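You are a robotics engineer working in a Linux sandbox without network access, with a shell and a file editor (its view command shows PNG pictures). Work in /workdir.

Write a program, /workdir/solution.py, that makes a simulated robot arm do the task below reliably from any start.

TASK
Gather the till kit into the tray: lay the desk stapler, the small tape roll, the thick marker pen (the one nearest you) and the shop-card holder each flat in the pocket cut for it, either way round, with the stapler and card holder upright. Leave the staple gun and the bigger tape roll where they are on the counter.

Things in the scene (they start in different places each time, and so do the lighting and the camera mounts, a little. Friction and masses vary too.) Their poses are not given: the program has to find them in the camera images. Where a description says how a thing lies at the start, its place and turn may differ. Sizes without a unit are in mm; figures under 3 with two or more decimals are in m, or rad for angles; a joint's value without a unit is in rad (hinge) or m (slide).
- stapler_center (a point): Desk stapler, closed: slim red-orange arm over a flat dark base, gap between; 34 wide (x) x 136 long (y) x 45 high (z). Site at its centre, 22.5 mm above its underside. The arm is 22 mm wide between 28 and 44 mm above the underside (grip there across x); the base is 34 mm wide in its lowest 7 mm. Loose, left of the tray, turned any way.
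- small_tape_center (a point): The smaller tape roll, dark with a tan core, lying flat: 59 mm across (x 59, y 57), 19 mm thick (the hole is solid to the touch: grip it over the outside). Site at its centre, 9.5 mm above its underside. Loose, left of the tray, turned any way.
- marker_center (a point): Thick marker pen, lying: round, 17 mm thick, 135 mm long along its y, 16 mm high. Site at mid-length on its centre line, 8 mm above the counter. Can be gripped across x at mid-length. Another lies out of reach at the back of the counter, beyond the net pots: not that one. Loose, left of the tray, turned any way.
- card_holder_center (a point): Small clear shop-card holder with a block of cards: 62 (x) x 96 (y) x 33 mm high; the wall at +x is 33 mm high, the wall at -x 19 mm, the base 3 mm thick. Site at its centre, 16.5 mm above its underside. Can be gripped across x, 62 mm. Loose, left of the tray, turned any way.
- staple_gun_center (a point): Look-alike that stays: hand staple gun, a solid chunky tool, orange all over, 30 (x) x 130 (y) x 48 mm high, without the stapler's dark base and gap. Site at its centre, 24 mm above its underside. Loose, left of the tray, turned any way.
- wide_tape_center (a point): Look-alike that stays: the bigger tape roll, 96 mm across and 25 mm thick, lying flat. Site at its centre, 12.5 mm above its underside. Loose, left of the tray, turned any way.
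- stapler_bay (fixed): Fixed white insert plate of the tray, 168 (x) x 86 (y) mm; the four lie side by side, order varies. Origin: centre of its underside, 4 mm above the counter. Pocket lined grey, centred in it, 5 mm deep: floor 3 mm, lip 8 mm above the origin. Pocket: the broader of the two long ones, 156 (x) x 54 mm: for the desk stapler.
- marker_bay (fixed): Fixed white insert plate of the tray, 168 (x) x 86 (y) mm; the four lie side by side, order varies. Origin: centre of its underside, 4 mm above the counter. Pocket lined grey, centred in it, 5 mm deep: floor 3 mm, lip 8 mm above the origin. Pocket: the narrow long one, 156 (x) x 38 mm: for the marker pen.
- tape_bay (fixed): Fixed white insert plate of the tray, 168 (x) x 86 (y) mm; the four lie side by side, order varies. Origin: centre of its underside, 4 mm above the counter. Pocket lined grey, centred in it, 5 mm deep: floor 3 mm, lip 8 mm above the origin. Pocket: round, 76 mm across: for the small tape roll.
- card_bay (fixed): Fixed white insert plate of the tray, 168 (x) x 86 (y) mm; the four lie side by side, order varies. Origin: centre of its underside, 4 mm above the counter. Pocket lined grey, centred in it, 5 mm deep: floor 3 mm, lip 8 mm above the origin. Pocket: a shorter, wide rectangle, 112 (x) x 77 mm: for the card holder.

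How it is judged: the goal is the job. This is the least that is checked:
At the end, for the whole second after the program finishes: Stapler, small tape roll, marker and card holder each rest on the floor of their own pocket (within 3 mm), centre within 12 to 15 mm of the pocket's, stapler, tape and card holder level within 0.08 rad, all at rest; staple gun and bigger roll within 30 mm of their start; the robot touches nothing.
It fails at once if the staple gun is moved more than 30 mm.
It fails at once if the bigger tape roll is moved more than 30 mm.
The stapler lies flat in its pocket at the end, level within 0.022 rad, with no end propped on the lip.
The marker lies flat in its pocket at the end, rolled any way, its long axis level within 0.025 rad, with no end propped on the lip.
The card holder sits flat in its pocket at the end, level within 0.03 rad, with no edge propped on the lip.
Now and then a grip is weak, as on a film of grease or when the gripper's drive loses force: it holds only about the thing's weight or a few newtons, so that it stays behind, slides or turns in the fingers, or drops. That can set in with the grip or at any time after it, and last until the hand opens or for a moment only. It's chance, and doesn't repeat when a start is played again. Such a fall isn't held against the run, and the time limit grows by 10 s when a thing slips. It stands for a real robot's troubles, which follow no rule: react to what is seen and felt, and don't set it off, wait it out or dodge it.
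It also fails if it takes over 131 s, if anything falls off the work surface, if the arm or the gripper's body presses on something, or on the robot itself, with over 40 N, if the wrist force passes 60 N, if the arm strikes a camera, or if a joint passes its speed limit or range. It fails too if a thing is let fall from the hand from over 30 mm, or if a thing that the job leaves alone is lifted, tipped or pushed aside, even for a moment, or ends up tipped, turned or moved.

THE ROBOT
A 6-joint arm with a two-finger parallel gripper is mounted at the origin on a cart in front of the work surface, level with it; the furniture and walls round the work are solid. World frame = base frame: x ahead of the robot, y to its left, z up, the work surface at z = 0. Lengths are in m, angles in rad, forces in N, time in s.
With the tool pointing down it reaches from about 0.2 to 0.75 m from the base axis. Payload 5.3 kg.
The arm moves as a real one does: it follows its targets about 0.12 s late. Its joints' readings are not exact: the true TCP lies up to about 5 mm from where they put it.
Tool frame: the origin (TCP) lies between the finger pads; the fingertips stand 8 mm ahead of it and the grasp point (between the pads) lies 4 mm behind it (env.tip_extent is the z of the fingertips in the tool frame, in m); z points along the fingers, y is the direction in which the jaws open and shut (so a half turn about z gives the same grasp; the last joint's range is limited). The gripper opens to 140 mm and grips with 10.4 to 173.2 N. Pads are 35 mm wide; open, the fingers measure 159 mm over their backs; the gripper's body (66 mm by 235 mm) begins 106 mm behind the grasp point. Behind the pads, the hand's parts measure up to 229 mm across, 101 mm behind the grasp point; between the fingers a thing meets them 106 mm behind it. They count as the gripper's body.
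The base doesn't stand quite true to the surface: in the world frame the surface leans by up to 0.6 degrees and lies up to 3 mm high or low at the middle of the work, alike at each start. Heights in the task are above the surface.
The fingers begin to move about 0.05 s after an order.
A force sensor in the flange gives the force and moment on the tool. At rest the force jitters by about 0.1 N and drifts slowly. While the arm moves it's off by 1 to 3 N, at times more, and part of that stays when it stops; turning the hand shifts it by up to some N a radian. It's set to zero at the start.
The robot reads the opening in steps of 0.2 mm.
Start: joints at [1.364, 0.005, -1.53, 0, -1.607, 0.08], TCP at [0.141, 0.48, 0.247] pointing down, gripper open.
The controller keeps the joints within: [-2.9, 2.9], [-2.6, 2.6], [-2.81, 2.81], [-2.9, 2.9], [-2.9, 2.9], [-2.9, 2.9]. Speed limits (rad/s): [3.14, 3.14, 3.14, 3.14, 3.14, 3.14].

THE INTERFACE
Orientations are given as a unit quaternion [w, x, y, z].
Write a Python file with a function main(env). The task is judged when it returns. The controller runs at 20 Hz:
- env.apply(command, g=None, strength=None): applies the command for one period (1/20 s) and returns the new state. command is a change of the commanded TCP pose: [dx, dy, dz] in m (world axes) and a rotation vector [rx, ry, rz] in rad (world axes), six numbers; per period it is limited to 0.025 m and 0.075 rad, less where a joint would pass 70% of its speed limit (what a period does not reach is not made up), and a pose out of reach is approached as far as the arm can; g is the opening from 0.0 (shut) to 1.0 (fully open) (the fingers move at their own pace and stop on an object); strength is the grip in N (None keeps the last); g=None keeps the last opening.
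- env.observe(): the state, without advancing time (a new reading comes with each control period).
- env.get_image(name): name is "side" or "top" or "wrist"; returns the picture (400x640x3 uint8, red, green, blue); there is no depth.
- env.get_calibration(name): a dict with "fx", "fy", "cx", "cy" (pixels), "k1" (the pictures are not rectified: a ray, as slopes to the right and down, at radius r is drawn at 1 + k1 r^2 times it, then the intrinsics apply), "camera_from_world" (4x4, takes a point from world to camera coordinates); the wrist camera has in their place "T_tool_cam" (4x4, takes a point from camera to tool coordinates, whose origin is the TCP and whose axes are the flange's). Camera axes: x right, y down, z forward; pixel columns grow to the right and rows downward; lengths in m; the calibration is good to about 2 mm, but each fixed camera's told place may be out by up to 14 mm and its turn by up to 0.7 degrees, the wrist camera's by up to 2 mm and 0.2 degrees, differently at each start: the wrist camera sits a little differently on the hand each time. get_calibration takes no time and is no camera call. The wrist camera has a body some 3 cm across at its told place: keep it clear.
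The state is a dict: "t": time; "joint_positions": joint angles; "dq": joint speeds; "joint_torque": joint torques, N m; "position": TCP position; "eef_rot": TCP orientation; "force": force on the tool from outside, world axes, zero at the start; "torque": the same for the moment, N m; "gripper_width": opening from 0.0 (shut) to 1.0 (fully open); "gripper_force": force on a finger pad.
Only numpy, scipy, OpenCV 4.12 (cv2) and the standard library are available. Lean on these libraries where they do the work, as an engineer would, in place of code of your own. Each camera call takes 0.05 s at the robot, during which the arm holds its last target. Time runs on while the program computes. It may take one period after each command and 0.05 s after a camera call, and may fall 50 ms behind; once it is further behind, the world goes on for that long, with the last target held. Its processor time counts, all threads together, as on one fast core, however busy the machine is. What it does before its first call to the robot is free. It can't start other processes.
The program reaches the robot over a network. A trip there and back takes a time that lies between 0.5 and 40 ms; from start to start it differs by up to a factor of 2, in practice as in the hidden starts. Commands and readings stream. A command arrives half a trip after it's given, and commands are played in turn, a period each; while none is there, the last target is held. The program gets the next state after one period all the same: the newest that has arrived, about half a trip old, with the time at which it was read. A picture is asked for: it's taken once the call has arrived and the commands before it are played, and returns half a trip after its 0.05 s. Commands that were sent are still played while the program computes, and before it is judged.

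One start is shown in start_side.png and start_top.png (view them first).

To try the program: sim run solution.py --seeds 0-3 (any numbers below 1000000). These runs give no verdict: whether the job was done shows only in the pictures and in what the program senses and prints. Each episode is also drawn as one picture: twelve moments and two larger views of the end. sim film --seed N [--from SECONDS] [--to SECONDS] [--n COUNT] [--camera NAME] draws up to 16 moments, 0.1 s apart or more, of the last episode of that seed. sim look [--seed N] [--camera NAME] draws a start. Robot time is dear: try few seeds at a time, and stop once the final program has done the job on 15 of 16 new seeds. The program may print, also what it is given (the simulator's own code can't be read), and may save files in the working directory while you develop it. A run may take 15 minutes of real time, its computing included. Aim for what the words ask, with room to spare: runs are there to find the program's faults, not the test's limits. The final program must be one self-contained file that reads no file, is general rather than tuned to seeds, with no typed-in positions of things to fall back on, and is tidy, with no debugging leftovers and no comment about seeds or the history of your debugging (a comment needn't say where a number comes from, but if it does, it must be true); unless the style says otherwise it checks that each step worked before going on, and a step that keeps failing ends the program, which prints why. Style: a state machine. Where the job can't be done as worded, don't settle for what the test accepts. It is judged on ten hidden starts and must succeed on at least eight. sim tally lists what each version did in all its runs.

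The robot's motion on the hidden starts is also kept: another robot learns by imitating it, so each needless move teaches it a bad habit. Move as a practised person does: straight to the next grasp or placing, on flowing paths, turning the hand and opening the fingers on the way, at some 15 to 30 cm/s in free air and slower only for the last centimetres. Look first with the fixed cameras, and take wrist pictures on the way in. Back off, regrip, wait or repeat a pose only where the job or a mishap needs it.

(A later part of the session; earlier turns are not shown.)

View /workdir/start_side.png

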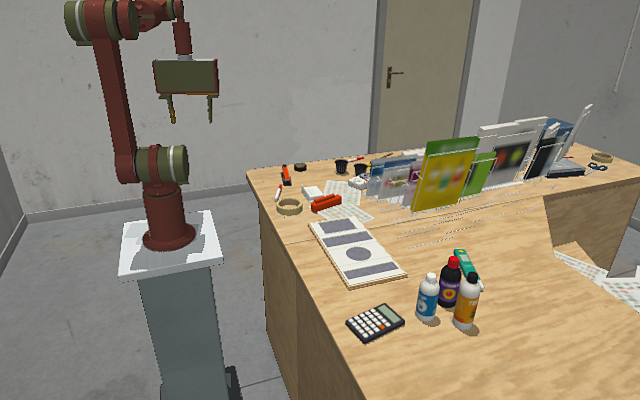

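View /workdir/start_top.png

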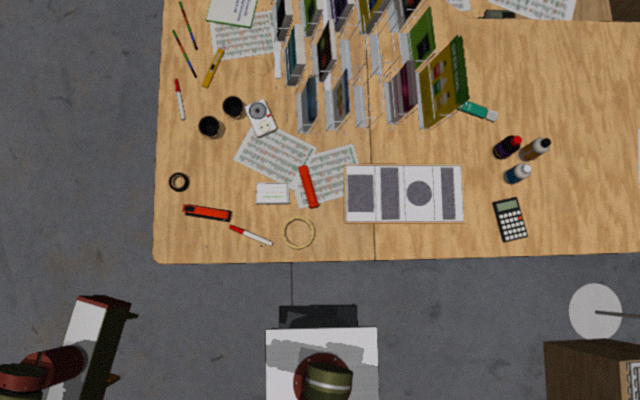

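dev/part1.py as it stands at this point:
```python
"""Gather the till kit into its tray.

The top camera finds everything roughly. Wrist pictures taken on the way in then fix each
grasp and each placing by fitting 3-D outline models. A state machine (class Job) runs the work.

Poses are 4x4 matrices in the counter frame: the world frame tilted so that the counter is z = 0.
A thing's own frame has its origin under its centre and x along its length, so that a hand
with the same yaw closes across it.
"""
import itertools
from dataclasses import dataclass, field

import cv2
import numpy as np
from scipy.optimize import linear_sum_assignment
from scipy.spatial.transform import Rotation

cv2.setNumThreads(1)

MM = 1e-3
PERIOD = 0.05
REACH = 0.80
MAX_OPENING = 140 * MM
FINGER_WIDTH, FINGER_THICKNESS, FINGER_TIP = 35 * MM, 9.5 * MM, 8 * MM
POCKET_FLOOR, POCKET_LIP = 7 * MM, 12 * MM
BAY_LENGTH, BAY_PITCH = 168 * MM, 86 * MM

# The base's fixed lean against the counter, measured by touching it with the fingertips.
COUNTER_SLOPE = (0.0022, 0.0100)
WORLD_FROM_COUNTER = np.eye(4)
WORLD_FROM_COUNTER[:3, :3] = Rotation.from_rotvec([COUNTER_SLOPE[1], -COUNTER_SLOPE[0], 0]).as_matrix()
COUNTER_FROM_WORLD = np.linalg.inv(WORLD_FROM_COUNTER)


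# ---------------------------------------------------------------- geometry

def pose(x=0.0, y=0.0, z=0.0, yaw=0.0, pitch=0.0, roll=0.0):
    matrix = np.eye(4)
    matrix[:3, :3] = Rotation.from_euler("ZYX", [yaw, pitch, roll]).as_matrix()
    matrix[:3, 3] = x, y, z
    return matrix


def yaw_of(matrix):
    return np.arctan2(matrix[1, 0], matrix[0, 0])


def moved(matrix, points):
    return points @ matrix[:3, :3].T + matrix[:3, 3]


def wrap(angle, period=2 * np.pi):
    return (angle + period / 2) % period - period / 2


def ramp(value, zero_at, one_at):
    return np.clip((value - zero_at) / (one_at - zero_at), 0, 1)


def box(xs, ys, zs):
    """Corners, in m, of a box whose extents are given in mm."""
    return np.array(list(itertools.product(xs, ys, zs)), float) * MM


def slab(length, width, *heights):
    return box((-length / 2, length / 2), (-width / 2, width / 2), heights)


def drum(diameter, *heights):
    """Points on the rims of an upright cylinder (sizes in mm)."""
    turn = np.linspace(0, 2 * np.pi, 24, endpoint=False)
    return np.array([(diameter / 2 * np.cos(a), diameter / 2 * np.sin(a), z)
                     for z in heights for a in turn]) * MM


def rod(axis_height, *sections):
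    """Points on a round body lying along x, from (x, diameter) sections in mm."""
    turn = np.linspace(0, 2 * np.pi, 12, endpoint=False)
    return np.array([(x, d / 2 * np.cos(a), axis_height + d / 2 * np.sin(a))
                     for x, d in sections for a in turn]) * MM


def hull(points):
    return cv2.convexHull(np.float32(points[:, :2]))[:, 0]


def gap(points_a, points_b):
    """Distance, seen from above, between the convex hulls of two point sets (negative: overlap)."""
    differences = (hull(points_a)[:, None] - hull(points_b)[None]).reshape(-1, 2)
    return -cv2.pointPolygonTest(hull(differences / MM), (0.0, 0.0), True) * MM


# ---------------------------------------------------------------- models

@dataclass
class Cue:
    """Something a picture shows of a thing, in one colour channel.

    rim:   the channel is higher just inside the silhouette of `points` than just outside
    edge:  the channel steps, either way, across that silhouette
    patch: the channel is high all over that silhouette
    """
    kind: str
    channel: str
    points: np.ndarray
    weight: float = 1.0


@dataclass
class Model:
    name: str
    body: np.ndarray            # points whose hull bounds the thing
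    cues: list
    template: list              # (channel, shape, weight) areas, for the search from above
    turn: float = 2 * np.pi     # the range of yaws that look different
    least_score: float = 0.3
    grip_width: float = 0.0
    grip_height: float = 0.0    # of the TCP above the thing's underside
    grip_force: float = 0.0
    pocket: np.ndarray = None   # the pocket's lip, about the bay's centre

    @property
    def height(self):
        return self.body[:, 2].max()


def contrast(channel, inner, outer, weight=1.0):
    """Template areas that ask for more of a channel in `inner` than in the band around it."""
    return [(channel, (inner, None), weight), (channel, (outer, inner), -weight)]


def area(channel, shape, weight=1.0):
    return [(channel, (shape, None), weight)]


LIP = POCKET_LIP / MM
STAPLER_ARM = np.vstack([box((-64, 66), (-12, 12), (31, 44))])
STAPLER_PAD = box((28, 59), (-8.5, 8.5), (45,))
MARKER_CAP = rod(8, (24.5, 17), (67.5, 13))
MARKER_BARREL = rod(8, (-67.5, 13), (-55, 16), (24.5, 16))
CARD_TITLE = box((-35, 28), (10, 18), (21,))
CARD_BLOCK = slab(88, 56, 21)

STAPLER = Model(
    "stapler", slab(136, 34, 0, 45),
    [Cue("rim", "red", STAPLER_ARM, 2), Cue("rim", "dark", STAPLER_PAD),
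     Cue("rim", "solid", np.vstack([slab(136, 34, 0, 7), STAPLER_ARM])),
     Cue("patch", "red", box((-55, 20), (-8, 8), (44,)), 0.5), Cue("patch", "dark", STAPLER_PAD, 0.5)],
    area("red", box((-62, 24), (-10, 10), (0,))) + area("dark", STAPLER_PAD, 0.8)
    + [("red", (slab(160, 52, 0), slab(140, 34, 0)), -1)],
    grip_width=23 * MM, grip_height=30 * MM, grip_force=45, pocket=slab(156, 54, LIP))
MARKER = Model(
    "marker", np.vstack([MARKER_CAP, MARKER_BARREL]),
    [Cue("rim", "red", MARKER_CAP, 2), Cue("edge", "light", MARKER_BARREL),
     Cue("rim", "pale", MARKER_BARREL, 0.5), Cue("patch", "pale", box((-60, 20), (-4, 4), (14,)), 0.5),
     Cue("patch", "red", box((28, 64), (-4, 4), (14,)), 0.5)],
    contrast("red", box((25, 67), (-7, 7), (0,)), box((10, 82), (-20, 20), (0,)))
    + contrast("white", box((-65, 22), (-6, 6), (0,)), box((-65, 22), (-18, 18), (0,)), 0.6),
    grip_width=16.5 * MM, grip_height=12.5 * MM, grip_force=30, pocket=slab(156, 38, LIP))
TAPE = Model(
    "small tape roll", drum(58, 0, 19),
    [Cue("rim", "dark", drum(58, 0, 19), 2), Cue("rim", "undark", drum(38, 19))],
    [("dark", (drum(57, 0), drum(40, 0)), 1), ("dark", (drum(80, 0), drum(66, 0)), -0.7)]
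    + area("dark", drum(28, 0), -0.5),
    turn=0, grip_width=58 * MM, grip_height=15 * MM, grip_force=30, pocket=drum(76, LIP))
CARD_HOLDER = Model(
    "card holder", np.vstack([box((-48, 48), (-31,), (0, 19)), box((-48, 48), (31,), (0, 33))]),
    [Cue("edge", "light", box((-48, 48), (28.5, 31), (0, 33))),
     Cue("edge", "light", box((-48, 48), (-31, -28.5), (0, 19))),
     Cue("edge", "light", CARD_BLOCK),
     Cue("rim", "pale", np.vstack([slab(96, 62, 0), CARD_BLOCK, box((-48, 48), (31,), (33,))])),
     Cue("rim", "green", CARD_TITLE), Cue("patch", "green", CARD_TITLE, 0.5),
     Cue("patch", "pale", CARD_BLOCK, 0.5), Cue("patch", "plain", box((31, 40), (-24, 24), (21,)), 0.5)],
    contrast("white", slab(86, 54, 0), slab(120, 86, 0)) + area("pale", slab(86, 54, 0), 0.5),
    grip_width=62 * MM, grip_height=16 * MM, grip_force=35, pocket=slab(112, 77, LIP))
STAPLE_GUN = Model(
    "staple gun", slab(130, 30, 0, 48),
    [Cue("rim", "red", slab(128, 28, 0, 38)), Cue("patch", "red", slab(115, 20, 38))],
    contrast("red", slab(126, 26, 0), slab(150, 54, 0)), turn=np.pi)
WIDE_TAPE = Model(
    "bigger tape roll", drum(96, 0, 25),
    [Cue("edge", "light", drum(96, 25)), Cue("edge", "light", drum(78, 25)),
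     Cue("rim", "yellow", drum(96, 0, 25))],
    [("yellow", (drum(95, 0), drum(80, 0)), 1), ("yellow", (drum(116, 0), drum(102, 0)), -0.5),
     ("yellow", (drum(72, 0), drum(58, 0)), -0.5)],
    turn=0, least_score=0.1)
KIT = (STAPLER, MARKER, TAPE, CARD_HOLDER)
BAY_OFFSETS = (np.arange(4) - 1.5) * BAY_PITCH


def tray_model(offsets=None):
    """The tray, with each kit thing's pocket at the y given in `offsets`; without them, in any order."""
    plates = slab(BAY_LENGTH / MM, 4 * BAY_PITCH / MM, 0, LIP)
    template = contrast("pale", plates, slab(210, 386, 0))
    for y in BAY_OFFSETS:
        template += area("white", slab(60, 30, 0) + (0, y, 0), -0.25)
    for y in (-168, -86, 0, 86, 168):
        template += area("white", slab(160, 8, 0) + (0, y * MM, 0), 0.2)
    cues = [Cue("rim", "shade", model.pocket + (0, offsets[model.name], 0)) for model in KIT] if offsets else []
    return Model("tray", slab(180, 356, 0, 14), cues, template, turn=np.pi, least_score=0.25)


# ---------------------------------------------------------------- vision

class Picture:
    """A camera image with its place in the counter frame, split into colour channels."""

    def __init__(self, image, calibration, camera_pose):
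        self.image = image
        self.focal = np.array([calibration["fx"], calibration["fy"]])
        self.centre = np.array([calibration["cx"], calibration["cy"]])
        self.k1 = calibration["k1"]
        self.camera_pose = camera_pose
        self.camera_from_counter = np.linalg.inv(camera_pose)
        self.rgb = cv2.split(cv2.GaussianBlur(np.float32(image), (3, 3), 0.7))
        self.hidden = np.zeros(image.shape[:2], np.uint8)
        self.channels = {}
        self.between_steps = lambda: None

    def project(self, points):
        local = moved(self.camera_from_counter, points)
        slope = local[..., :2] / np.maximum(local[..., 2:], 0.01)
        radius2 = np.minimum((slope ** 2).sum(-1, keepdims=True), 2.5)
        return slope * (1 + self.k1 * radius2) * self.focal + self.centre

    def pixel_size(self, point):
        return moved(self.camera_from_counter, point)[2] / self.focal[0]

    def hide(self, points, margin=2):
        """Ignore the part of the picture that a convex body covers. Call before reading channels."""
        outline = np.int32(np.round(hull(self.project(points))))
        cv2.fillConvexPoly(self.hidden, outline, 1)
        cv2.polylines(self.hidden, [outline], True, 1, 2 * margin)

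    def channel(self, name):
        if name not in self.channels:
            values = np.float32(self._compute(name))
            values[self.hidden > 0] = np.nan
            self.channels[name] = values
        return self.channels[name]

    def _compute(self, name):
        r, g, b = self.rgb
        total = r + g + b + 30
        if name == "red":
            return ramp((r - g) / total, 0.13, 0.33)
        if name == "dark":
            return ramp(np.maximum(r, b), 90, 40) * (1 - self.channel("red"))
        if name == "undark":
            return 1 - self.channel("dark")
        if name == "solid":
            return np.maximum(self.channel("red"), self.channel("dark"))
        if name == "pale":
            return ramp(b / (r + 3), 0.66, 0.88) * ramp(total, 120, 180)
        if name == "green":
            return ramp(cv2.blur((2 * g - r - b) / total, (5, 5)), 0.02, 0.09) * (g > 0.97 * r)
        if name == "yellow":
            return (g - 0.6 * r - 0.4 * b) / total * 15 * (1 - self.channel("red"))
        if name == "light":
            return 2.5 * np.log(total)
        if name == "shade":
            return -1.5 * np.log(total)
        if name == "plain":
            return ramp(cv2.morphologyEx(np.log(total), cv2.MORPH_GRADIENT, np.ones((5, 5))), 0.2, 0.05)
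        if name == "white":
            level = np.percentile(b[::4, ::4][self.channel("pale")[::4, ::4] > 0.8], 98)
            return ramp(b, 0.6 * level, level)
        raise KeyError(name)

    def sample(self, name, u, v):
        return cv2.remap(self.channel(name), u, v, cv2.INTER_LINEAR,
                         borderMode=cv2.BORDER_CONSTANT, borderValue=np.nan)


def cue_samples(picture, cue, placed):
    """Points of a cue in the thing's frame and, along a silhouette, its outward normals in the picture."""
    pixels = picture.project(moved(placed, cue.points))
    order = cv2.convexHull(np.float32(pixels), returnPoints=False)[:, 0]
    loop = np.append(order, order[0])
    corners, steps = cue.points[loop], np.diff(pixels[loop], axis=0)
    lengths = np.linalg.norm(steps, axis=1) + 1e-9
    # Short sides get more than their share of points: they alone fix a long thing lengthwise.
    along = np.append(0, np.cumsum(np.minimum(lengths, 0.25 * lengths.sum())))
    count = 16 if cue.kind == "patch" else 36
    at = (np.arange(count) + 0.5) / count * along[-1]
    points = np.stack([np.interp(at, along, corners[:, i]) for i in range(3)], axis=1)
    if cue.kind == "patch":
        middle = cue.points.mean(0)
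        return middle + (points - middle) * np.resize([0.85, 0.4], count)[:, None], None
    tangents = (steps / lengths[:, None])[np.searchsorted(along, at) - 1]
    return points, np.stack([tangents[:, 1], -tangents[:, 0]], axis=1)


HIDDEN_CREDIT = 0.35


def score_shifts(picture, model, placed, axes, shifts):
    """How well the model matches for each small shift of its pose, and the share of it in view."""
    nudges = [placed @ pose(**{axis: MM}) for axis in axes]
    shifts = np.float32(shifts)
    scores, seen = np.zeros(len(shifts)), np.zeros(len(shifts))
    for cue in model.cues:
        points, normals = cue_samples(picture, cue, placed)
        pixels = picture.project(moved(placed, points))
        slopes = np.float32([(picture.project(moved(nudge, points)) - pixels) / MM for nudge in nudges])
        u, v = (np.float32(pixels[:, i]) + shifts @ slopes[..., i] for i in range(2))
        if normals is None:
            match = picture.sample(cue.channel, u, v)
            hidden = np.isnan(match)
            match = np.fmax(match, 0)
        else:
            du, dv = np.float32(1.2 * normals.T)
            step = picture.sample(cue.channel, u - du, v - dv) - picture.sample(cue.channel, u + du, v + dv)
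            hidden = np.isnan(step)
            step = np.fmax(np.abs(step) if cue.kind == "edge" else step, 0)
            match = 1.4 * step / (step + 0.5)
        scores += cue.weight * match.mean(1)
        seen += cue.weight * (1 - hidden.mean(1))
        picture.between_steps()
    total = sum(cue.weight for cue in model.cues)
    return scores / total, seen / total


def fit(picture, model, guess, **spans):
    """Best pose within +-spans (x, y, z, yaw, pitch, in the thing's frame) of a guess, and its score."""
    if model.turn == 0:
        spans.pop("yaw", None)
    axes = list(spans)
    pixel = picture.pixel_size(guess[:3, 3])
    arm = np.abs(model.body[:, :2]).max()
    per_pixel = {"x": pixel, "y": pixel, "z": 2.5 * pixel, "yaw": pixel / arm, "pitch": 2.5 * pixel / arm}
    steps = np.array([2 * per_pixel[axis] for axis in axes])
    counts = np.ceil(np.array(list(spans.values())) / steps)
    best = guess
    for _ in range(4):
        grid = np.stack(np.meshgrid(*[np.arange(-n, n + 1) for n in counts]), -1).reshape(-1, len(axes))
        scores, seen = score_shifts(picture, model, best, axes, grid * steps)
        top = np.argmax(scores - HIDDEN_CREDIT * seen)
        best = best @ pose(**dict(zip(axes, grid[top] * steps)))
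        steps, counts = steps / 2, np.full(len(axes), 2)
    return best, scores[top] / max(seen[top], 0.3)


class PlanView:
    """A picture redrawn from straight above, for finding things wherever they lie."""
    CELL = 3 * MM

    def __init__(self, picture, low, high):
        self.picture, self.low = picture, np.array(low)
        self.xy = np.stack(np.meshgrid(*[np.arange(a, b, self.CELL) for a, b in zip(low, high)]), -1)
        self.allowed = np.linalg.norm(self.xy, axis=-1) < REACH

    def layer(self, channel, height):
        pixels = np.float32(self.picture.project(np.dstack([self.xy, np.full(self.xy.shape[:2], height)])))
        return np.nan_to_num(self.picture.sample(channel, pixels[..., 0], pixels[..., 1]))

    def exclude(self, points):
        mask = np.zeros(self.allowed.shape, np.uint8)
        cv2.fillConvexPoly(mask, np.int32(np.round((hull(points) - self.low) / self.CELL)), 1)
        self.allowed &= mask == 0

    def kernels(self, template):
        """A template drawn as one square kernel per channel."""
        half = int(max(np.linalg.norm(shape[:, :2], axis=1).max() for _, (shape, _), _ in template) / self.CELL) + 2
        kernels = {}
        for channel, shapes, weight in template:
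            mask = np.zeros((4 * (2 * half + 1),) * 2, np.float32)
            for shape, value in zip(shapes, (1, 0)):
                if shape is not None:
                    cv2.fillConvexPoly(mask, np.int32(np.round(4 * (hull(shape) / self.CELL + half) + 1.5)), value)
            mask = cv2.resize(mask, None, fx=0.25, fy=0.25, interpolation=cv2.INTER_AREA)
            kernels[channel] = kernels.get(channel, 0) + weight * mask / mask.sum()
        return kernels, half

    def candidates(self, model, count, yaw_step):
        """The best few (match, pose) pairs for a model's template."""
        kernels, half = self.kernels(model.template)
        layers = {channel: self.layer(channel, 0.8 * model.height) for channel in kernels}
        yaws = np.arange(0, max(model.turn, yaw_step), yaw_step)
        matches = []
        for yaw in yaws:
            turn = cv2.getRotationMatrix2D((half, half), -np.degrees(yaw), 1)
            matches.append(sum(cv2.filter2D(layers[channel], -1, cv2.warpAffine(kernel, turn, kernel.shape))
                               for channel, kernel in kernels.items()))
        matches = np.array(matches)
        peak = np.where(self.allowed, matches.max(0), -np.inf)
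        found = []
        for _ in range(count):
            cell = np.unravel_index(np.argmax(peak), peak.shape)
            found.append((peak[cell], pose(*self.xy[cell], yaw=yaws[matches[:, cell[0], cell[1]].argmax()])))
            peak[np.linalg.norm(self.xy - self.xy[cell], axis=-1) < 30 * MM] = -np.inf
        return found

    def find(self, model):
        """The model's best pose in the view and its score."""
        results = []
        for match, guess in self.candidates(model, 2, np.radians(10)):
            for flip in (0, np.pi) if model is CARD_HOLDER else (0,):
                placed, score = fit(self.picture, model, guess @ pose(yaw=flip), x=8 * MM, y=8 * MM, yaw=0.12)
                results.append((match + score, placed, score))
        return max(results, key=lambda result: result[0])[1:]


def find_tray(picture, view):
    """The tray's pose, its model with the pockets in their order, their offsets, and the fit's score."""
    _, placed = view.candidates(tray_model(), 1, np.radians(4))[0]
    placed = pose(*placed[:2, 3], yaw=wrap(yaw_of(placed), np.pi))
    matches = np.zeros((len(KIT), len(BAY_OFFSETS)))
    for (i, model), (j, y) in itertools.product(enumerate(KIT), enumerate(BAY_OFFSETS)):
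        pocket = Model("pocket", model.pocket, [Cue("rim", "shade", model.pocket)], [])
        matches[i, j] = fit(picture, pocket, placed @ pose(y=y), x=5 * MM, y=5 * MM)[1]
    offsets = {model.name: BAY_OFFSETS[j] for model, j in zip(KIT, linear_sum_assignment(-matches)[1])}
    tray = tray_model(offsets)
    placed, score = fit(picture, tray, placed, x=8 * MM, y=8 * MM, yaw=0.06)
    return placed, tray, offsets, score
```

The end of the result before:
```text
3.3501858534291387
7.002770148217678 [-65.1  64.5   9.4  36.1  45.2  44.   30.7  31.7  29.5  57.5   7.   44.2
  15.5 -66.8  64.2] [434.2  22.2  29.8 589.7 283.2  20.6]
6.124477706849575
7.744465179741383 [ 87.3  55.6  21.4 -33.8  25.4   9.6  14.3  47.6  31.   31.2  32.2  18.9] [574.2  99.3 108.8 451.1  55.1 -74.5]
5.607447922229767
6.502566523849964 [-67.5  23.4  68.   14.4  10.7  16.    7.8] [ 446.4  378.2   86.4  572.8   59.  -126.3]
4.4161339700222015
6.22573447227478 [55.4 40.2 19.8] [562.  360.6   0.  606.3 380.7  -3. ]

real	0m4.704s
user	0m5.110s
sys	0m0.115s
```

```bash
cd /workdir/dev; python3 - <<'E'
s=open('part1.py').read()
def rep(a,b):
    global s
    assert a in s,a
    s=s.replace(a,b)
rep("np.vstack([box((-64, 66), (-12, 12), (31, 44))])","np.vstack([box((x,), (-10.5, 10.5), (30, top)) for x, top in ((-64, 36), (21, 45), (66, 44))])")
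rep("box((28, 59), (-8.5, 8.5), (45,))","box((30.5, 59), (-7.5, 7.5), (44.5,))")
rep("rod(8, (24.5, 17), (67.5, 13))","rod(8, (24, 16), (67.5, 12))")
rep("rod(8, (-67.5, 13), (-55, 16), (24.5, 16))","rod(8, (-67.5, 10), (-55, 16), (24, 16))")
rep("box((-35, 28), (10, 18), (21,))","box((-34, 26), (9, 15.5), (21,))")
rep("np.vstack([slab(136, 34, 0, 7), STAPLER_ARM])","np.vstack([slab(133, 32, 0, 7), STAPLER_ARM])")
rep('box((-55, 20), (-8, 8), (44,))','box((-55, 20), (-7, 7), (40,))')
rep('Cue("rim", "dark", drum(58, 0, 19), 2), Cue("rim", "undark", drum(38, 19))','Cue("rim", "dark", drum(57, 0, 19), 2), Cue("rim", "undark", drum(40, 19))')
rep("(28.5, 31), (0, 33)","(29.5, 31), (0, 33)"); rep("(-31, -28.5)","(-31, -29.5)")
rep("grip_force=45, ","");rep("grip_force=30, ","");rep("grip_force=35, ","");rep("    grip_force: float = 0.0\n","")
rep("grip_width=23 * MM","grip_width=22 * MM")
rep('''    def __init__(self, image, calibration, camera_pose):
        self.image = image
''','''    def __init__(self, image, calibration, camera_pose, between_steps=lambda: None):
        self.image, self.between_steps = image, between_steps
''')
rep('''        self.rgb = cv2.split(cv2.GaussianBlur(np.float32(image), (3, 3), 0.7))
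''','')
rep('''        self.between_steps = lambda: None
''','')
rep('''    def hide(self''','''    def around(self, points, margin):
        """The part of the picture near some points: quicker to work on, and with a mask of its own."""
        pixels = self.project(points)
        border = margin / self.pixel_size(points.mean(0)) + 8
        size = np.array(self.image.shape[1::-1])
        low = np.int32(np.clip(pixels.min(0) - border, 0, size - 8))
        high = np.int32(np.clip(pixels.max(0) + border, low + 8, size))
        window = np.s_[low[1]:high[1], low[0]:high[0]]
        part = copy.copy(self)
        part.image, part.hidden = self.image[window], self.hidden[window].copy()
        part.centre, part.channels = self.centre - low, {}
        return part

    def hide(self''')
rep("r, g, b = self.rgb\n","r, g, b = cv2.split(cv2.GaussianBlur(np.float32(self.image), (3, 3), 0.7))\n")
rep("import itertools\nfrom dataclasses import dataclass, field","import copy\nimport itertools\nimport time\nfrom dataclasses import dataclass\nfrom enum import Enum, auto")
rep("HIDDEN_CREDIT = 0.35\n\n\n","")
rep("BAY_LENGTH, BAY_PITCH = 168 * MM, 86 * MM\n","""BAY_LENGTH, BAY_PITCH = 168 * MM, 86 * MM

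GRIP_FORCE = 22                 # N; low enough that a thing slides before the wrist is overloaded
TOUCH_FORCE = 6                 # N
TRAVEL_HEIGHT = 0.105           # of the TCP with the hand empty
TRAVEL_SPEED, LIFT_SPEED, LANDING_SPEED, FEELING_SPEED = 0.28, 0.2, 0.04, 0.012
TURN_SPEED = 1.1
MAX_TRIES = 6
HIDDEN_CREDIT = 0.35            # what a model point out of view counts for in a fit
""")
rep("""    pocket: np.ndarray = None   # the pocket's lip, about the bay's centre
""","""    pocket: np.ndarray = None   # the pocket's lip, about the bay's centre
    foot: np.ndarray = None     # what has to be inside the lip for the thing to lie flat
""")
rep("pocket=slab(156, 54, LIP))","pocket=slab(156, 54, LIP), foot=slab(136, 34, 0))")
rep("pocket=slab(156, 38, LIP))","pocket=slab(156, 38, LIP), foot=slab(135, 8, 0))")
rep("pocket=drum(76, LIP))","pocket=drum(76, LIP), foot=drum(58, 0))")
rep("pocket=slab(112, 77, LIP))","pocket=slab(112, 77, LIP), foot=slab(96, 62, 0))")
rep("""            for flip in (0, np.pi) if model is CARD_HOLDER else (0,):
                placed, score = fit(self.picture, model, guess @ pose(yaw=flip), x=8 * MM, y=8 * MM, yaw=0.12)
                results.append((match + score, placed, score))
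""","""            placed, score = fit_either_way(self.picture, model, guess, x=8 * MM, y=8 * MM, yaw=0.12)
            results.append((match + score, placed, score))
""")
rep("class PlanView:",'''def fit_either_way(picture, model, guess, **spans):
    """As fit, but the card holder, whose facing is hard to see from afar, is tried both ways round."""
    flips = (0, np.pi) if model is CARD_HOLDER else (0,)
    return max((fit(picture, model, guess @ pose(yaw=flip), **spans) for flip in flips), key=lambda r: r[1])


class PlanView:''')
open('part1.py','w').write(s)
E
cat > part2.py <<'E'


# ---------------------------------------------------------------- the arm

class Dropped(Exception):
    """The fingers have closed on nothing while they should be holding a thing."""


class GaveUp(Exception):
    """A step keeps failing."""


@dataclass
class Stroke:
    """A displacement with smooth speed ramps. Strokes overlap in time and add up to a flowing path."""
    change: np.ndarray
    start: float
    duration: float
    ramp_time: float

    def done(self, now):
        def ramped(t):
            u = np.clip(t / self.ramp_time, 0, 1)
            return self.ramp_time * (u ** 3 - u ** 4 / 2) + max(t - self.ramp_time, 0)
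        elapsed, braking = min(now - self.start, self.duration), self.duration - self.ramp_time
        return (ramped(elapsed) - ramped(elapsed - braking)) / braking


class Arm:
    """Moves the downward-pointing hand in (x, y, z, yaw) and takes wrist pictures."""
    PICTURE_AGE = 0.058         # s by which a picture is older than the state that follows it

    def __init__(self, env):
        self.env = env
        self.calibration = env.get_calibration("wrist")
        self.state = env.observe()
        self.sent = self.tool_pose()
        self.command = np.append(self.sent[:3, 3], yaw_of(self.sent))
        self.goal = self.command.copy()
        self.strokes, self.clock = [], 0.0
        self.velocity = np.zeros(4)
        self.opening = MAX_OPENING
        self.empty_below = None
        self.last_step = time.process_time()

    def tool_pose(self, state=None):
        state = state or self.state
        matrix = pose(*state["position"])
        matrix[:3, :3] = Rotation.from_quat(state["eef_rot"], scalar_first=True).as_matrix()
        return COUNTER_FROM_WORLD @ matrix

    @property
    def width(self):
        return self.state["gripper_width"] * MAX_OPENING

    @property
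    def arrival(self):
        return max([stroke.start + stroke.duration for stroke in self.strokes], default=self.clock)

    def move(self, speed, start=0.0, **target):
        """Add a stroke, beginning now or at `start`, that changes some of x, y, z and yaw."""
        goal = np.array([target.get(axis, now) for axis, now in zip(("x", "y", "z", "yaw"), self.goal)])
        change, self.goal = goal - self.goal, goal
        distance, turn = np.linalg.norm(change[:3]), abs(change[3])
        ramp_time = np.clip(np.sqrt(max(distance / 0.8, turn / 3.0)), 0.2, 0.45)
        duration = ramp_time + max(distance / speed, turn / TURN_SPEED, ramp_time)
        self.strokes.append(Stroke(change, max(start, self.clock), duration, ramp_time))
        return self.strokes[-1]

    def brake(self):
        """Drop the planned strokes and slow down smoothly."""
        coasting = 0.12
        self.strokes = [Stroke(2 * coasting * self.velocity / 2, self.clock - 2 * coasting, 4 * coasting, 2 * coasting)]
        self.strokes[0].change = 2 * coasting * self.velocity
        self.goal = self.command + coasting * self.velocity

    def stop_here(self):
        """Drop the planned strokes and hold the height at which the hand has touched."""
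        self.strokes = []
        self.goal = self.command.copy()
        self.goal[2] = self.tool_pose()[2, 3]

    def step(self):
        self.clock += PERIOD
        self.strokes = [s for s in self.strokes if s.start + s.duration > self.clock + 1e-9]
        command = self.goal - sum(s.change * (1 - s.done(self.clock)) for s in self.strokes)
        self.velocity, self.command = (command - self.command) / PERIOD, command
        wanted = pose(*command, roll=np.pi)
        shift = wanted[:3, 3] - self.sent[:3, 3]
        turn = Rotation.from_matrix(wanted[:3, :3] @ self.sent[:3, :3].T).as_rotvec()
        self.sent = wanted
        to_world = WORLD_FROM_COUNTER[:3, :3]
        self.state = self.env.apply([*(to_world @ shift), *(to_world @ turn)],
                                    g=self.opening / MAX_OPENING, strength=GRIP_FORCE)
        self.last_step = time.process_time()
        if self.empty_below is not None and self.width < self.empty_below:
            self.empty_below = None
            raise Dropped

    def keep_moving(self):
        """Called between slices of image work, so that the arm doesn't stall meanwhile."""
        if time.process_time() - self.last_step > 0.6 * PERIOD:
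            self.step()

    def run(self, until):
        while self.clock < until - 1e-9:
            self.step()

    def wait_for(self, condition, timeout):
        deadline = self.clock + timeout
        while not condition() and self.clock < deadline:
            self.step()
        return condition()

    def descend(self, z, start, slow_for=8 * MM, slow_speed=LANDING_SPEED):
        """Come down to z, the last part slowly. Stops on a touch; returns how far short it stopped."""
        if self.goal[2] > z + slow_for:
            fast = self.move(LIFT_SPEED, start, z=z + slow_for)
            start = fast.start + fast.duration - fast.ramp_time * 0.8
        self.move(slow_speed, start, z=z)
        forces = [self.state["force"][2]]
        end = self.arrival + 2 * PERIOD
        while self.clock < end:
            self.step()
            forces.append(self.state["force"][2])
            if forces[-1] - min(forces[-8:]) > TOUCH_FORCE and self.tool_pose()[2, 3] < z + 0.05:
                self.stop_here()
                return self.goal[2] - z
        return 0.0

    def look(self):
        """A wrist picture with the hand masked out, and the hand's pose when it was taken."""
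        before = self.state
        image = self.env.get_image("wrist")
        self.state = self.env.observe()
        self.last_step = time.process_time() - 0.4 * PERIOD
        first, last = self.tool_pose(before), self.tool_pose()
        share = np.clip(1 - self.PICTURE_AGE / max(self.state["t"] - before["t"], PERIOD), 0, 1)
        tool = pose(*(first[:3, 3] + share * (last[:3, 3] - first[:3, 3])))
        tool[:3, :3] = Rotation.from_matrix([first[:3, :3], last[:3, :3]]).mean([1 - share, share]).as_matrix()
        picture = Picture(image, self.calibration, tool @ self.calibration["T_tool_cam"], self.keep_moving)
        for finger in fingers(self.width, self.width, (-0.105, FINGER_TIP)):
            picture.hide(moved(tool, finger))
        picture.hide(moved(tool, box((-33, 33), (-118, 118), (-110, -150))))
        return picture, tool


def fingers(narrowest, widest, heights=(0,)):
    """The two boxes that the fingers sweep between two openings."""
    across = np.array([narrowest / 2, widest / 2 + FINGER_THICKNESS])
    return [np.array(list(itertools.product((-FINGER_WIDTH / 2, FINGER_WIDTH / 2), side * across, heights)))
            for side in (-1, 1)]


# ---------------------------------------------------------------- the job

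@dataclass(eq=False)
class Thing:
    model: Model
    pose: np.ndarray
    doubt: float = 32 * MM      # how far from `pose` it may really be
    rough: bool = True          # seen by the top camera only
    seated: bool = False
    tries: int = 0

    @property
    def body(self):
        return moved(self.pose, self.model.body)


@dataclass
class Grasp:
    yaw: float
    opening: float
    cost: float


class State(Enum):
    SURVEY = auto()
    CHOOSE = auto()
    REACH = auto()
    GRIP = auto()
    CARRY = auto()
    PLACE = auto()
    CHECK = auto()
    SEARCH = auto()
    DONE = auto()


class Job:
    """The state machine: each state is a method that returns the next state."""

    def __init__(self, env):
        self.env = env
        self.arm = None
        self.tray, self.bay_offsets = None, {}
        self.things, self.kit = [], []
        self.thing = None           # the one being worked on
        self.in_hand = None         # its pose in the tool frame
        self.sure_of_height = True

    def run(self):
        state = State.SURVEY
        while state is not State.DONE:
            try:
                state = getattr(self, state.name.lower())()
            except Dropped:
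                self.report("has slipped out of the fingers")
                self.thing.pose = self.arm.tool_pose() @ self.in_hand
                self.arm.brake()
                state = State.SEARCH

    def report(self, text):
        print(f"{self.arm.state['t']:5.1f} s: the {self.thing.model.name} {text}")

    # ---- what is known of the scene

    def others(self, thing):
        return [other for other in self.things if other is not thing]

    def bay(self, model):
        return self.tray.pose @ pose(y=self.bay_offsets[model.name])

    def ground(self, points):
        """Height of the highest surface (counter, pocket floor or tray) under some points."""
        if gap(points, self.tray.body) > 0:
            return 0.0
        in_pocket = any(self.margin_in_pocket(points, model) > 0 for model in KIT)
        return POCKET_FLOOR if in_pocket else POCKET_LIP

    def margin_in_pocket(self, points, model):
        lip = hull(moved(self.bay(model), model.pocket) / MM)
        return min(cv2.pointPolygonTest(lip, (float(x), float(y)), True) for x, y in hull(points / MM)) * MM

    def laid_down(self, model, placed):
        """A pose made level and set at the height of what lies under it."""
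        level = pose(*placed[:2, 3], yaw=yaw_of(placed))
        foot = moved(level, model.foot)
        if gap(level[None, :3, 3], self.tray.body) > 0:
            level[2, 3] = self.ground(foot) / 2
        else:
            level[2, 3] = self.ground(foot)
        return level

    def correct_rough_things(self, shift):
        """The top camera's error is much the same for everything it saw."""
        for thing in self.things + [self.tray]:
            if thing.rough:
                thing.pose = pose(*shift) @ thing.pose
                thing.doubt = 20 * MM

    def see(self, picture, thing, covers=()):
        """Update a resting thing's pose from a wrist picture. False if it isn't where expected."""
        part = picture.around(thing.body, 1.5 * thing.doubt)
        for points in covers:
            part.hide(points)
        fitter = fit_either_way if thing.rough else fit
        turn = 0.05 if thing is self.tray else 0.1
        placed, score = fitter(part, thing.model, thing.pose, x=thing.doubt, y=thing.doubt, yaw=turn)
        if score < thing.model.least_score:
            return False
        if thing.rough:
            self.correct_rough_things(placed[:2, 3] - thing.pose[:2, 3])
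        thing.pose, thing.doubt, thing.rough = placed, 10 * MM, False
        return True

    def see_tray(self, picture, *covers):
        return self.see(picture, self.tray, [*covers, *(t.body for t in self.others(self.thing) if t.seated)])

    def see_in_hand(self, picture, tool):
        """Update the held thing's pose in the hand. False if it can't be made out there."""
        model, expected = self.thing.model, tool @ self.in_hand
        part = picture.around(moved(expected, model.body), 35 * MM)
        placed, score = fit(part, model, expected, x=3 * MM, y=3 * MM)
        slid, slid_score = fit(part, model, placed, x=24 * MM, z=16 * MM, pitch=0.35)
        if slid_score > score + 0.12:
            self.report("has shifted in the fingers")
            placed, score, self.sure_of_height = slid, slid_score, False
        if score < model.least_score:
            return False
        self.in_hand = np.linalg.inv(tool) @ placed
        return True

    # ---- planning

    def plan_grasp(self, thing):
        """The hand's yaw and opening that leave the fingers room and need the least turning."""
        model, (x, y) = thing.model, thing.pose[:2, 3]
        now, over_tray = self.arm.goal[3], yaw_of(self.tray.pose)
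        if model.turn:
            yaws = wrap(yaw_of(thing.pose), np.pi) + np.pi * np.arange(-1, 2)
        else:
            yaws = np.append(over_tray + np.radians(np.arange(-90, 91, 15)), now)
        near = [other.body for other in self.others(thing) if gap(other.body, thing.body) < 50 * MM]
        options = []
        for yaw in yaws[np.abs(yaws - np.arctan2(y, x)) < 2.6]:
            closed = [moved(pose(x, y, yaw=yaw), finger) for finger in fingers(model.grip_width, model.grip_width)]
            room = min([gap(finger, body) for finger in closed for body in near], default=1.0)
            turning = abs(yaw - now) + 1.1 * abs(wrap(yaw - over_tray, np.pi)) + 0.5 * abs(yaw - over_tray)
            options.append(Grasp(yaw, model.grip_width + 2 * np.clip(room / 2, 4 * MM, 12 * MM),
                                 0.1 * turning + 100 * max(24 * MM - room, 0)))
        return min(options, key=lambda grasp: grasp.cost)

    def carry_height(self, thing):
        """How high the thing's underside has to be on the straight way to its pocket."""
        start, end = thing.pose, self.bay(thing.model)
        turn = wrap(yaw_of(end) - yaw_of(start), np.pi) if thing.model.turn else 0.0
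        shape = np.vstack([thing.model.body, *fingers(thing.model.grip_width, thing.model.grip_width)])
        swept = np.vstack([moved(pose(*(start[:2, 3] + s * (end[:2, 3] - start[:2, 3])), yaw=yaw_of(start) + s * turn), shape)
                           for s in np.linspace(0, 1, 5)])
        tops = [other.body[:, 2].max() + (18 if other in self.kit else 25) * MM
                for other in self.others(thing) if gap(swept, other.body) < 12 * MM]
        return max([POCKET_LIP + 22 * MM, *tops])

    def over_pocket(self):
        """Where the hand has to be (x, y, yaw) for the held thing to be centred over its pocket."""
        bay = self.bay(self.thing.model)
        yaw = self.arm.goal[3]
        if self.thing.model.turn:
            yaw = yaw_of(bay)
        centre = moved(pose(yaw=yaw, roll=np.pi) @ self.in_hand, self.thing.model.foot).mean(0)
        return dict(x=bay[0, 3] - centre[0], y=bay[1, 3] - centre[1], yaw=yaw)

    # ---- states

    def survey(self):
        """Find the tray, the kit and the look-alikes with the top camera."""
        calibration = self.env.get_calibration("top")
        camera = COUNTER_FROM_WORLD @ np.linalg.inv(calibration["camera_from_world"])
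        for _ in range(3):
            missing = self.read_top_picture(Picture(self.env.get_image("top"), calibration, camera))
            if not missing:
                self.kit = [thing for thing in self.things if thing.model.pocket is not None]
                self.arm = Arm(self.env)
                return State.CHOOSE
        raise GaveUp(f"the top camera doesn't show the {missing}")

    def read_top_picture(self, picture):
        """Fill in the scene; returns the name of anything that can't be found."""
        placed, model, self.bay_offsets, score = find_tray(picture, PlanView(picture, (0.25, -0.6), (REACH, 0.4)))
        if score < model.least_score:
            return model.name
        self.tray, self.things = Thing(model, placed), []
        view = PlanView(picture, (0.25, placed[1, 3] + 0.1), (REACH, 0.6))
        view.exclude(self.tray.body)
        for model in (STAPLER, STAPLE_GUN, MARKER, TAPE, CARD_HOLDER, WIDE_TAPE):
            placed, score = view.find(model)
            if score < model.least_score:
                return model.name
            self.things.append(Thing(model, placed))
            view.exclude(self.things[-1].body)
        return None

    def choose(self):
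        """Take next the thing that is free to grip, can be carried low and is near."""
        def cost(thing):
            distance = np.linalg.norm(thing.pose[:2, 3] - self.arm.goal[:2])
            return self.plan_grasp(thing).cost + 15 * self.carry_height(thing) + distance

        waiting = [thing for thing in self.kit if not thing.seated]
        if not waiting:
            self.arm.run(self.arm.arrival)
            return State.DONE
        self.thing = min(waiting, key=cost)
        return State.REACH

    def reach(self):
        """Travel to the thing, fix its pose from a picture on the way in, and come down around it."""
        arm, thing = self.arm, self.thing
        thing.tries += 1
        if thing.tries > MAX_TRIES:
            raise GaveUp(f"the {thing.model.name} isn't in its pocket after {MAX_TRIES} tries")
        grasp = self.plan_grasp(thing)
        travel = arm.move(TRAVEL_SPEED, x=thing.pose[0, 3], y=thing.pose[1, 3], z=TRAVEL_HEIGHT, yaw=grasp.yaw)
        arm.opening = grasp.opening
        arm.run(travel.start + travel.duration - 0.5)
        if not self.see(arm.look()[0], thing):
            self.report("isn't where it was expected")
            return State.SEARCH
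        grasp = self.plan_grasp(thing)
        arm.opening = grasp.opening
        place = dict(x=thing.pose[0, 3], y=thing.pose[1, 3], yaw=grasp.yaw)
        arm.move(TRAVEL_SPEED, **place)
        swept = [moved(pose(**place), finger) for finger in fingers(thing.model.grip_width, grasp.opening)]
        height = max(thing.pose[2, 3] + thing.model.grip_height,
                     *(self.ground(finger) + FINGER_TIP + MM for finger in swept))
        if arm.descend(height, start=arm.arrival - 0.45) > 2.5 * MM:
            self.report("can't be reached: the fingers have touched something")
            return State.SEARCH
        return State.GRIP

    def grip(self):
        """Close the fingers and check that they have stopped at the thing's width."""
        arm, thing = self.arm, self.thing
        arm.opening = 0.0
        arm.wait_for(lambda: arm.state["gripper_force"] > 0.6 * GRIP_FORCE, 0.8)
        if abs(arm.width - thing.model.grip_width) > 5 * MM:
            self.report(f"isn't gripped properly: the fingers are {arm.width / MM:.0f} mm apart")
            arm.opening = min(arm.width + 16 * MM, MAX_OPENING)
            arm.wait_for(lambda: arm.width > arm.opening - 6 * MM, 0.6)
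            return State.SEARCH
        # Closing has centred the thing between the pads and squared it to them.
        found = np.linalg.inv(arm.tool_pose()) @ thing.pose
        facing = np.pi * round(yaw_of(found) / np.pi) if thing.model.turn else 0.0
        self.in_hand = pose(found[0, 3], 0, found[2, 3], yaw=facing, roll=np.pi)
        self.sure_of_height = thing.pose[2, 3] == 0
        arm.empty_below = thing.model.grip_width - 8 * MM
        return State.CARRY

    def carry(self):
        """Lift, travel to the pocket, and look at the pocket and the held thing on the way in."""
        arm, thing = self.arm, self.thing
        lift = arm.move(LIFT_SPEED, z=self.carry_height(thing) + self.in_hand[2, 3])
        target = self.over_pocket()
        if not thing.model.turn:
            target["yaw"] = np.clip(arm.goal[3], *(yaw_of(self.tray.pose) + np.array([-0.3, 0.3])))
        travel = arm.move(TRAVEL_SPEED, lift.start + 0.45 * lift.duration, **target)
        arm.run(max(travel.start + travel.duration - 0.55, lift.start + lift.duration))
        for _ in range(3):
            picture, tool = arm.look()
            if not self.see_in_hand(picture, tool):
                self.report("can't be made out in the hand")
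                self.sure_of_height = False
            if self.see_tray(picture, moved(tool @ self.in_hand, thing.model.body)):
                return State.PLACE
            arm.run(arm.arrival + 0.2)
        raise GaveUp("the wrist camera doesn't show the tray")

    def place(self):
        """Lower the thing on to the pocket's floor and let go."""
        arm, thing = self.arm, self.thing
        arm.move(TRAVEL_SPEED, **self.over_pocket())
        below_tcp = moved(self.in_hand, thing.model.foot)[:, 2].max()
        lowest = POCKET_LIP + FINGER_TIP + MM
        if self.sure_of_height:
            arm.descend(max(POCKET_FLOOR + below_tcp, lowest), start=arm.arrival - 0.3)
        else:
            height = max(POCKET_FLOOR + thing.model.grip_height - 2 * MM, lowest)
            feel_from = POCKET_FLOOR + max(below_tcp, thing.model.grip_height) + 10 * MM
            arm.descend(height, arm.arrival - 0.2, feel_from - height, FEELING_SPEED)
        arm.empty_below = None
        held_at = arm.width
        arm.opening = held_at + 12 * MM
        if not arm.wait_for(lambda: arm.width > held_at + 5 * MM, 2.0):
            raise GaveUp("the fingers don't open")
        resting = arm.tool_pose() @ self.in_hand
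        thing.pose, thing.doubt = pose(*resting[:2, 3], POCKET_FLOOR, yaw_of(resting)), 14 * MM
        return State.CHECK

    def check(self):
        """Rise, and see on the way up that the thing lies inside its pocket's lip."""
        arm, thing = self.arm, self.thing
        rise = arm.move(0.17, z=TRAVEL_HEIGHT + 0.02)
        arm.run(rise.start + 0.6 * rise.duration)
        picture, _ = arm.look()
        if not (self.see_tray(picture, thing.body) and self.see(picture, thing)):
            self.report("isn't seen in its pocket")
            return State.SEARCH
        return self.judge()

    def judge(self):
        thing = self.thing
        margin = self.margin_in_pocket(moved(thing.pose, thing.model.foot), thing.model)
        thing.seated = margin > MM
        if thing.seated:
            self.report(f"is in its pocket, {margin / MM:.0f} mm clear of the lip")
            return State.CHOOSE
        self.report("lies outside its pocket and will be picked up again")
        thing.pose = self.laid_down(thing.model, thing.pose)
        return State.REACH

    def search(self):
        """Find a lost thing from above, first close by and then from higher up."""
        arm, thing = self.arm, self.thing
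        spot = thing.pose[:2, 3].copy()
        arm.opening = max(arm.opening, arm.width)
        for height, radius in ((0.13, 0.14), (0.26, 0.35), (0.26, 0.35)):
            rise = arm.move(LIFT_SPEED, z=height)
            arm.run(rise.start + 0.7 * rise.duration)
            arm.opening = 0.1
            arm.run(arm.arrival + 0.15)
            picture, _ = arm.look()
            view = PlanView(picture, spot - radius, spot + radius)
            for other in self.others(thing):
                if not other.seated:
                    view.exclude(other.body)
            placed, score = view.find(thing.model)
            if score > thing.model.least_score + 0.1:
                thing.pose, thing.rough, thing.doubt = self.laid_down(thing.model, placed), False, 12 * MM
                self.see(picture, thing)
                return self.judge()
        raise GaveUp(f"the {thing.model.name} can't be found")


def main(env):
    try:
        Job(env).run()
    except GaveUp as reason:
        print(f"Stopped: {reason}.")
    else:
        print("The kit is in the tray.")
E
cat > wrap.py <<'E'
import sys,pickle,hashlib,time,importlib.util,numpy as np
spec=importlib.util.spec_from_file_location('solution','/workdir/solution.py'); S=importlib.util.module_from_spec(spec); sys.modules['solution']=S; spec.loader.exec_module(S)
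class P:
    def __init__(s,e): s.e=e; s.log=[]; s.pics=[]; s.fits=[]; s.job=None; s.st=''
    def apply(s,c,g=None,strength=None):
        r=s.e.apply(c,g=g,strength=strength); s.log.append((s.st,np.array(c),g,r)); return r
    def observe(s): return s.e.observe()
    def get_calibration(s,n): return s.e.get_calibration(n)
    def get_image(s,n):
        i=s.e.get_image(n); s.pics.append((s.st,n,i,s.e.observe())); return i
def main(env):
    p=P(env); fit=S.fit
    def f(pic,m,g,**k):
        r=fit(pic,m,g,**k)
        if p.st!='survey': p.fits.append((len(p.pics)-1,p.st,m.name,g,k,r,pic.camera_pose,[c.points for c in m.cues if c.kind!='patch']))
        return r
    S.fit=f
    for st in S.State:
        n=st.name.lower()
        if hasattr(S.Job,n):
            def w(self,_f=getattr(S.Job,n),_n=n): p.st=_n; return _f(self)
            setattr(S.Job,n,w)
    cal={n:env.get_calibration(n) for n in('top','wrist')}; h=hashlib.md5(str(cal['top']).encode()).hexdigest()[:6]; print('ID',h)
    try: S.main(p)
    finally: pickle.dump((p.log,p.pics,p.fits,cal),open(f'/workdir/data/r_{h}.pkl','wb'))
E
cat > go.sh <<'E'
cd /workdir; sim run dev/wrap.py --seeds $1 | tee /tmp/out.txt | grep -v -E "ID |drawn"
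awk '/^seed [0-9]+:/{s=$2;sub(":","",s)} /ID /{print s,$2}' /tmp/out.txt | while read s h; do mv data/r_$h.pkl data/r$s.pkl; done
E
cat part1.py part2.py > ../solution.py; bash go.sh 0-1; ls ../pics
```

```text
seed 0: ran (33.79 s, 0.98 s of it while the program computed)
  peaks (forces smoothed over 0.04 s; joint_speed as a share of its limit): {'wrist_N': 7.19, 'joint_speed': 0.2}
  printed:
      7.9 s: the small tape roll is in its pocket, 7 mm clear of the lip
     13.1 s: the stapler has shifted in the fingers
     15.5 s: the stapler is in its pocket, 8 mm clear of the lip
     24.2 s: the card holder is in its pocket, 4 mm clear of the lip
     32.1 s: the marker is in its pocket, 10 mm clear of the lip
    The kit is in the tray.
seed 1: ran (32.03 s, 1.08 s of it while the program computed)
  peaks (forces smoothed over 0.04 s; joint_speed as a share of its limit): {'wrist_N': 5.42, 'joint_speed': 0.22}
  printed:
      8.2 s: the stapler is in its pocket, 8 mm clear of the lip
     15.2 s: the marker is in its pocket, 8 mm clear of the lip
     23.5 s: the small tape roll is in its pocket, 8 mm clear of the lip
     30.4 s: the card holder is in its pocket, 7 mm clear of the lip
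    The kit is in the tray.
2 run
film_17_2.png
film_18_8.png
film_19_2.png
film_20_8.png
film_21_2.png
film_22_8.png
film_24_0.png
film_24_1.png
look_1.png
o0.png
o1.png
o2.png
o3.png
p0.png
p1.png
t0.png
t1.png
w.png
z.png
```

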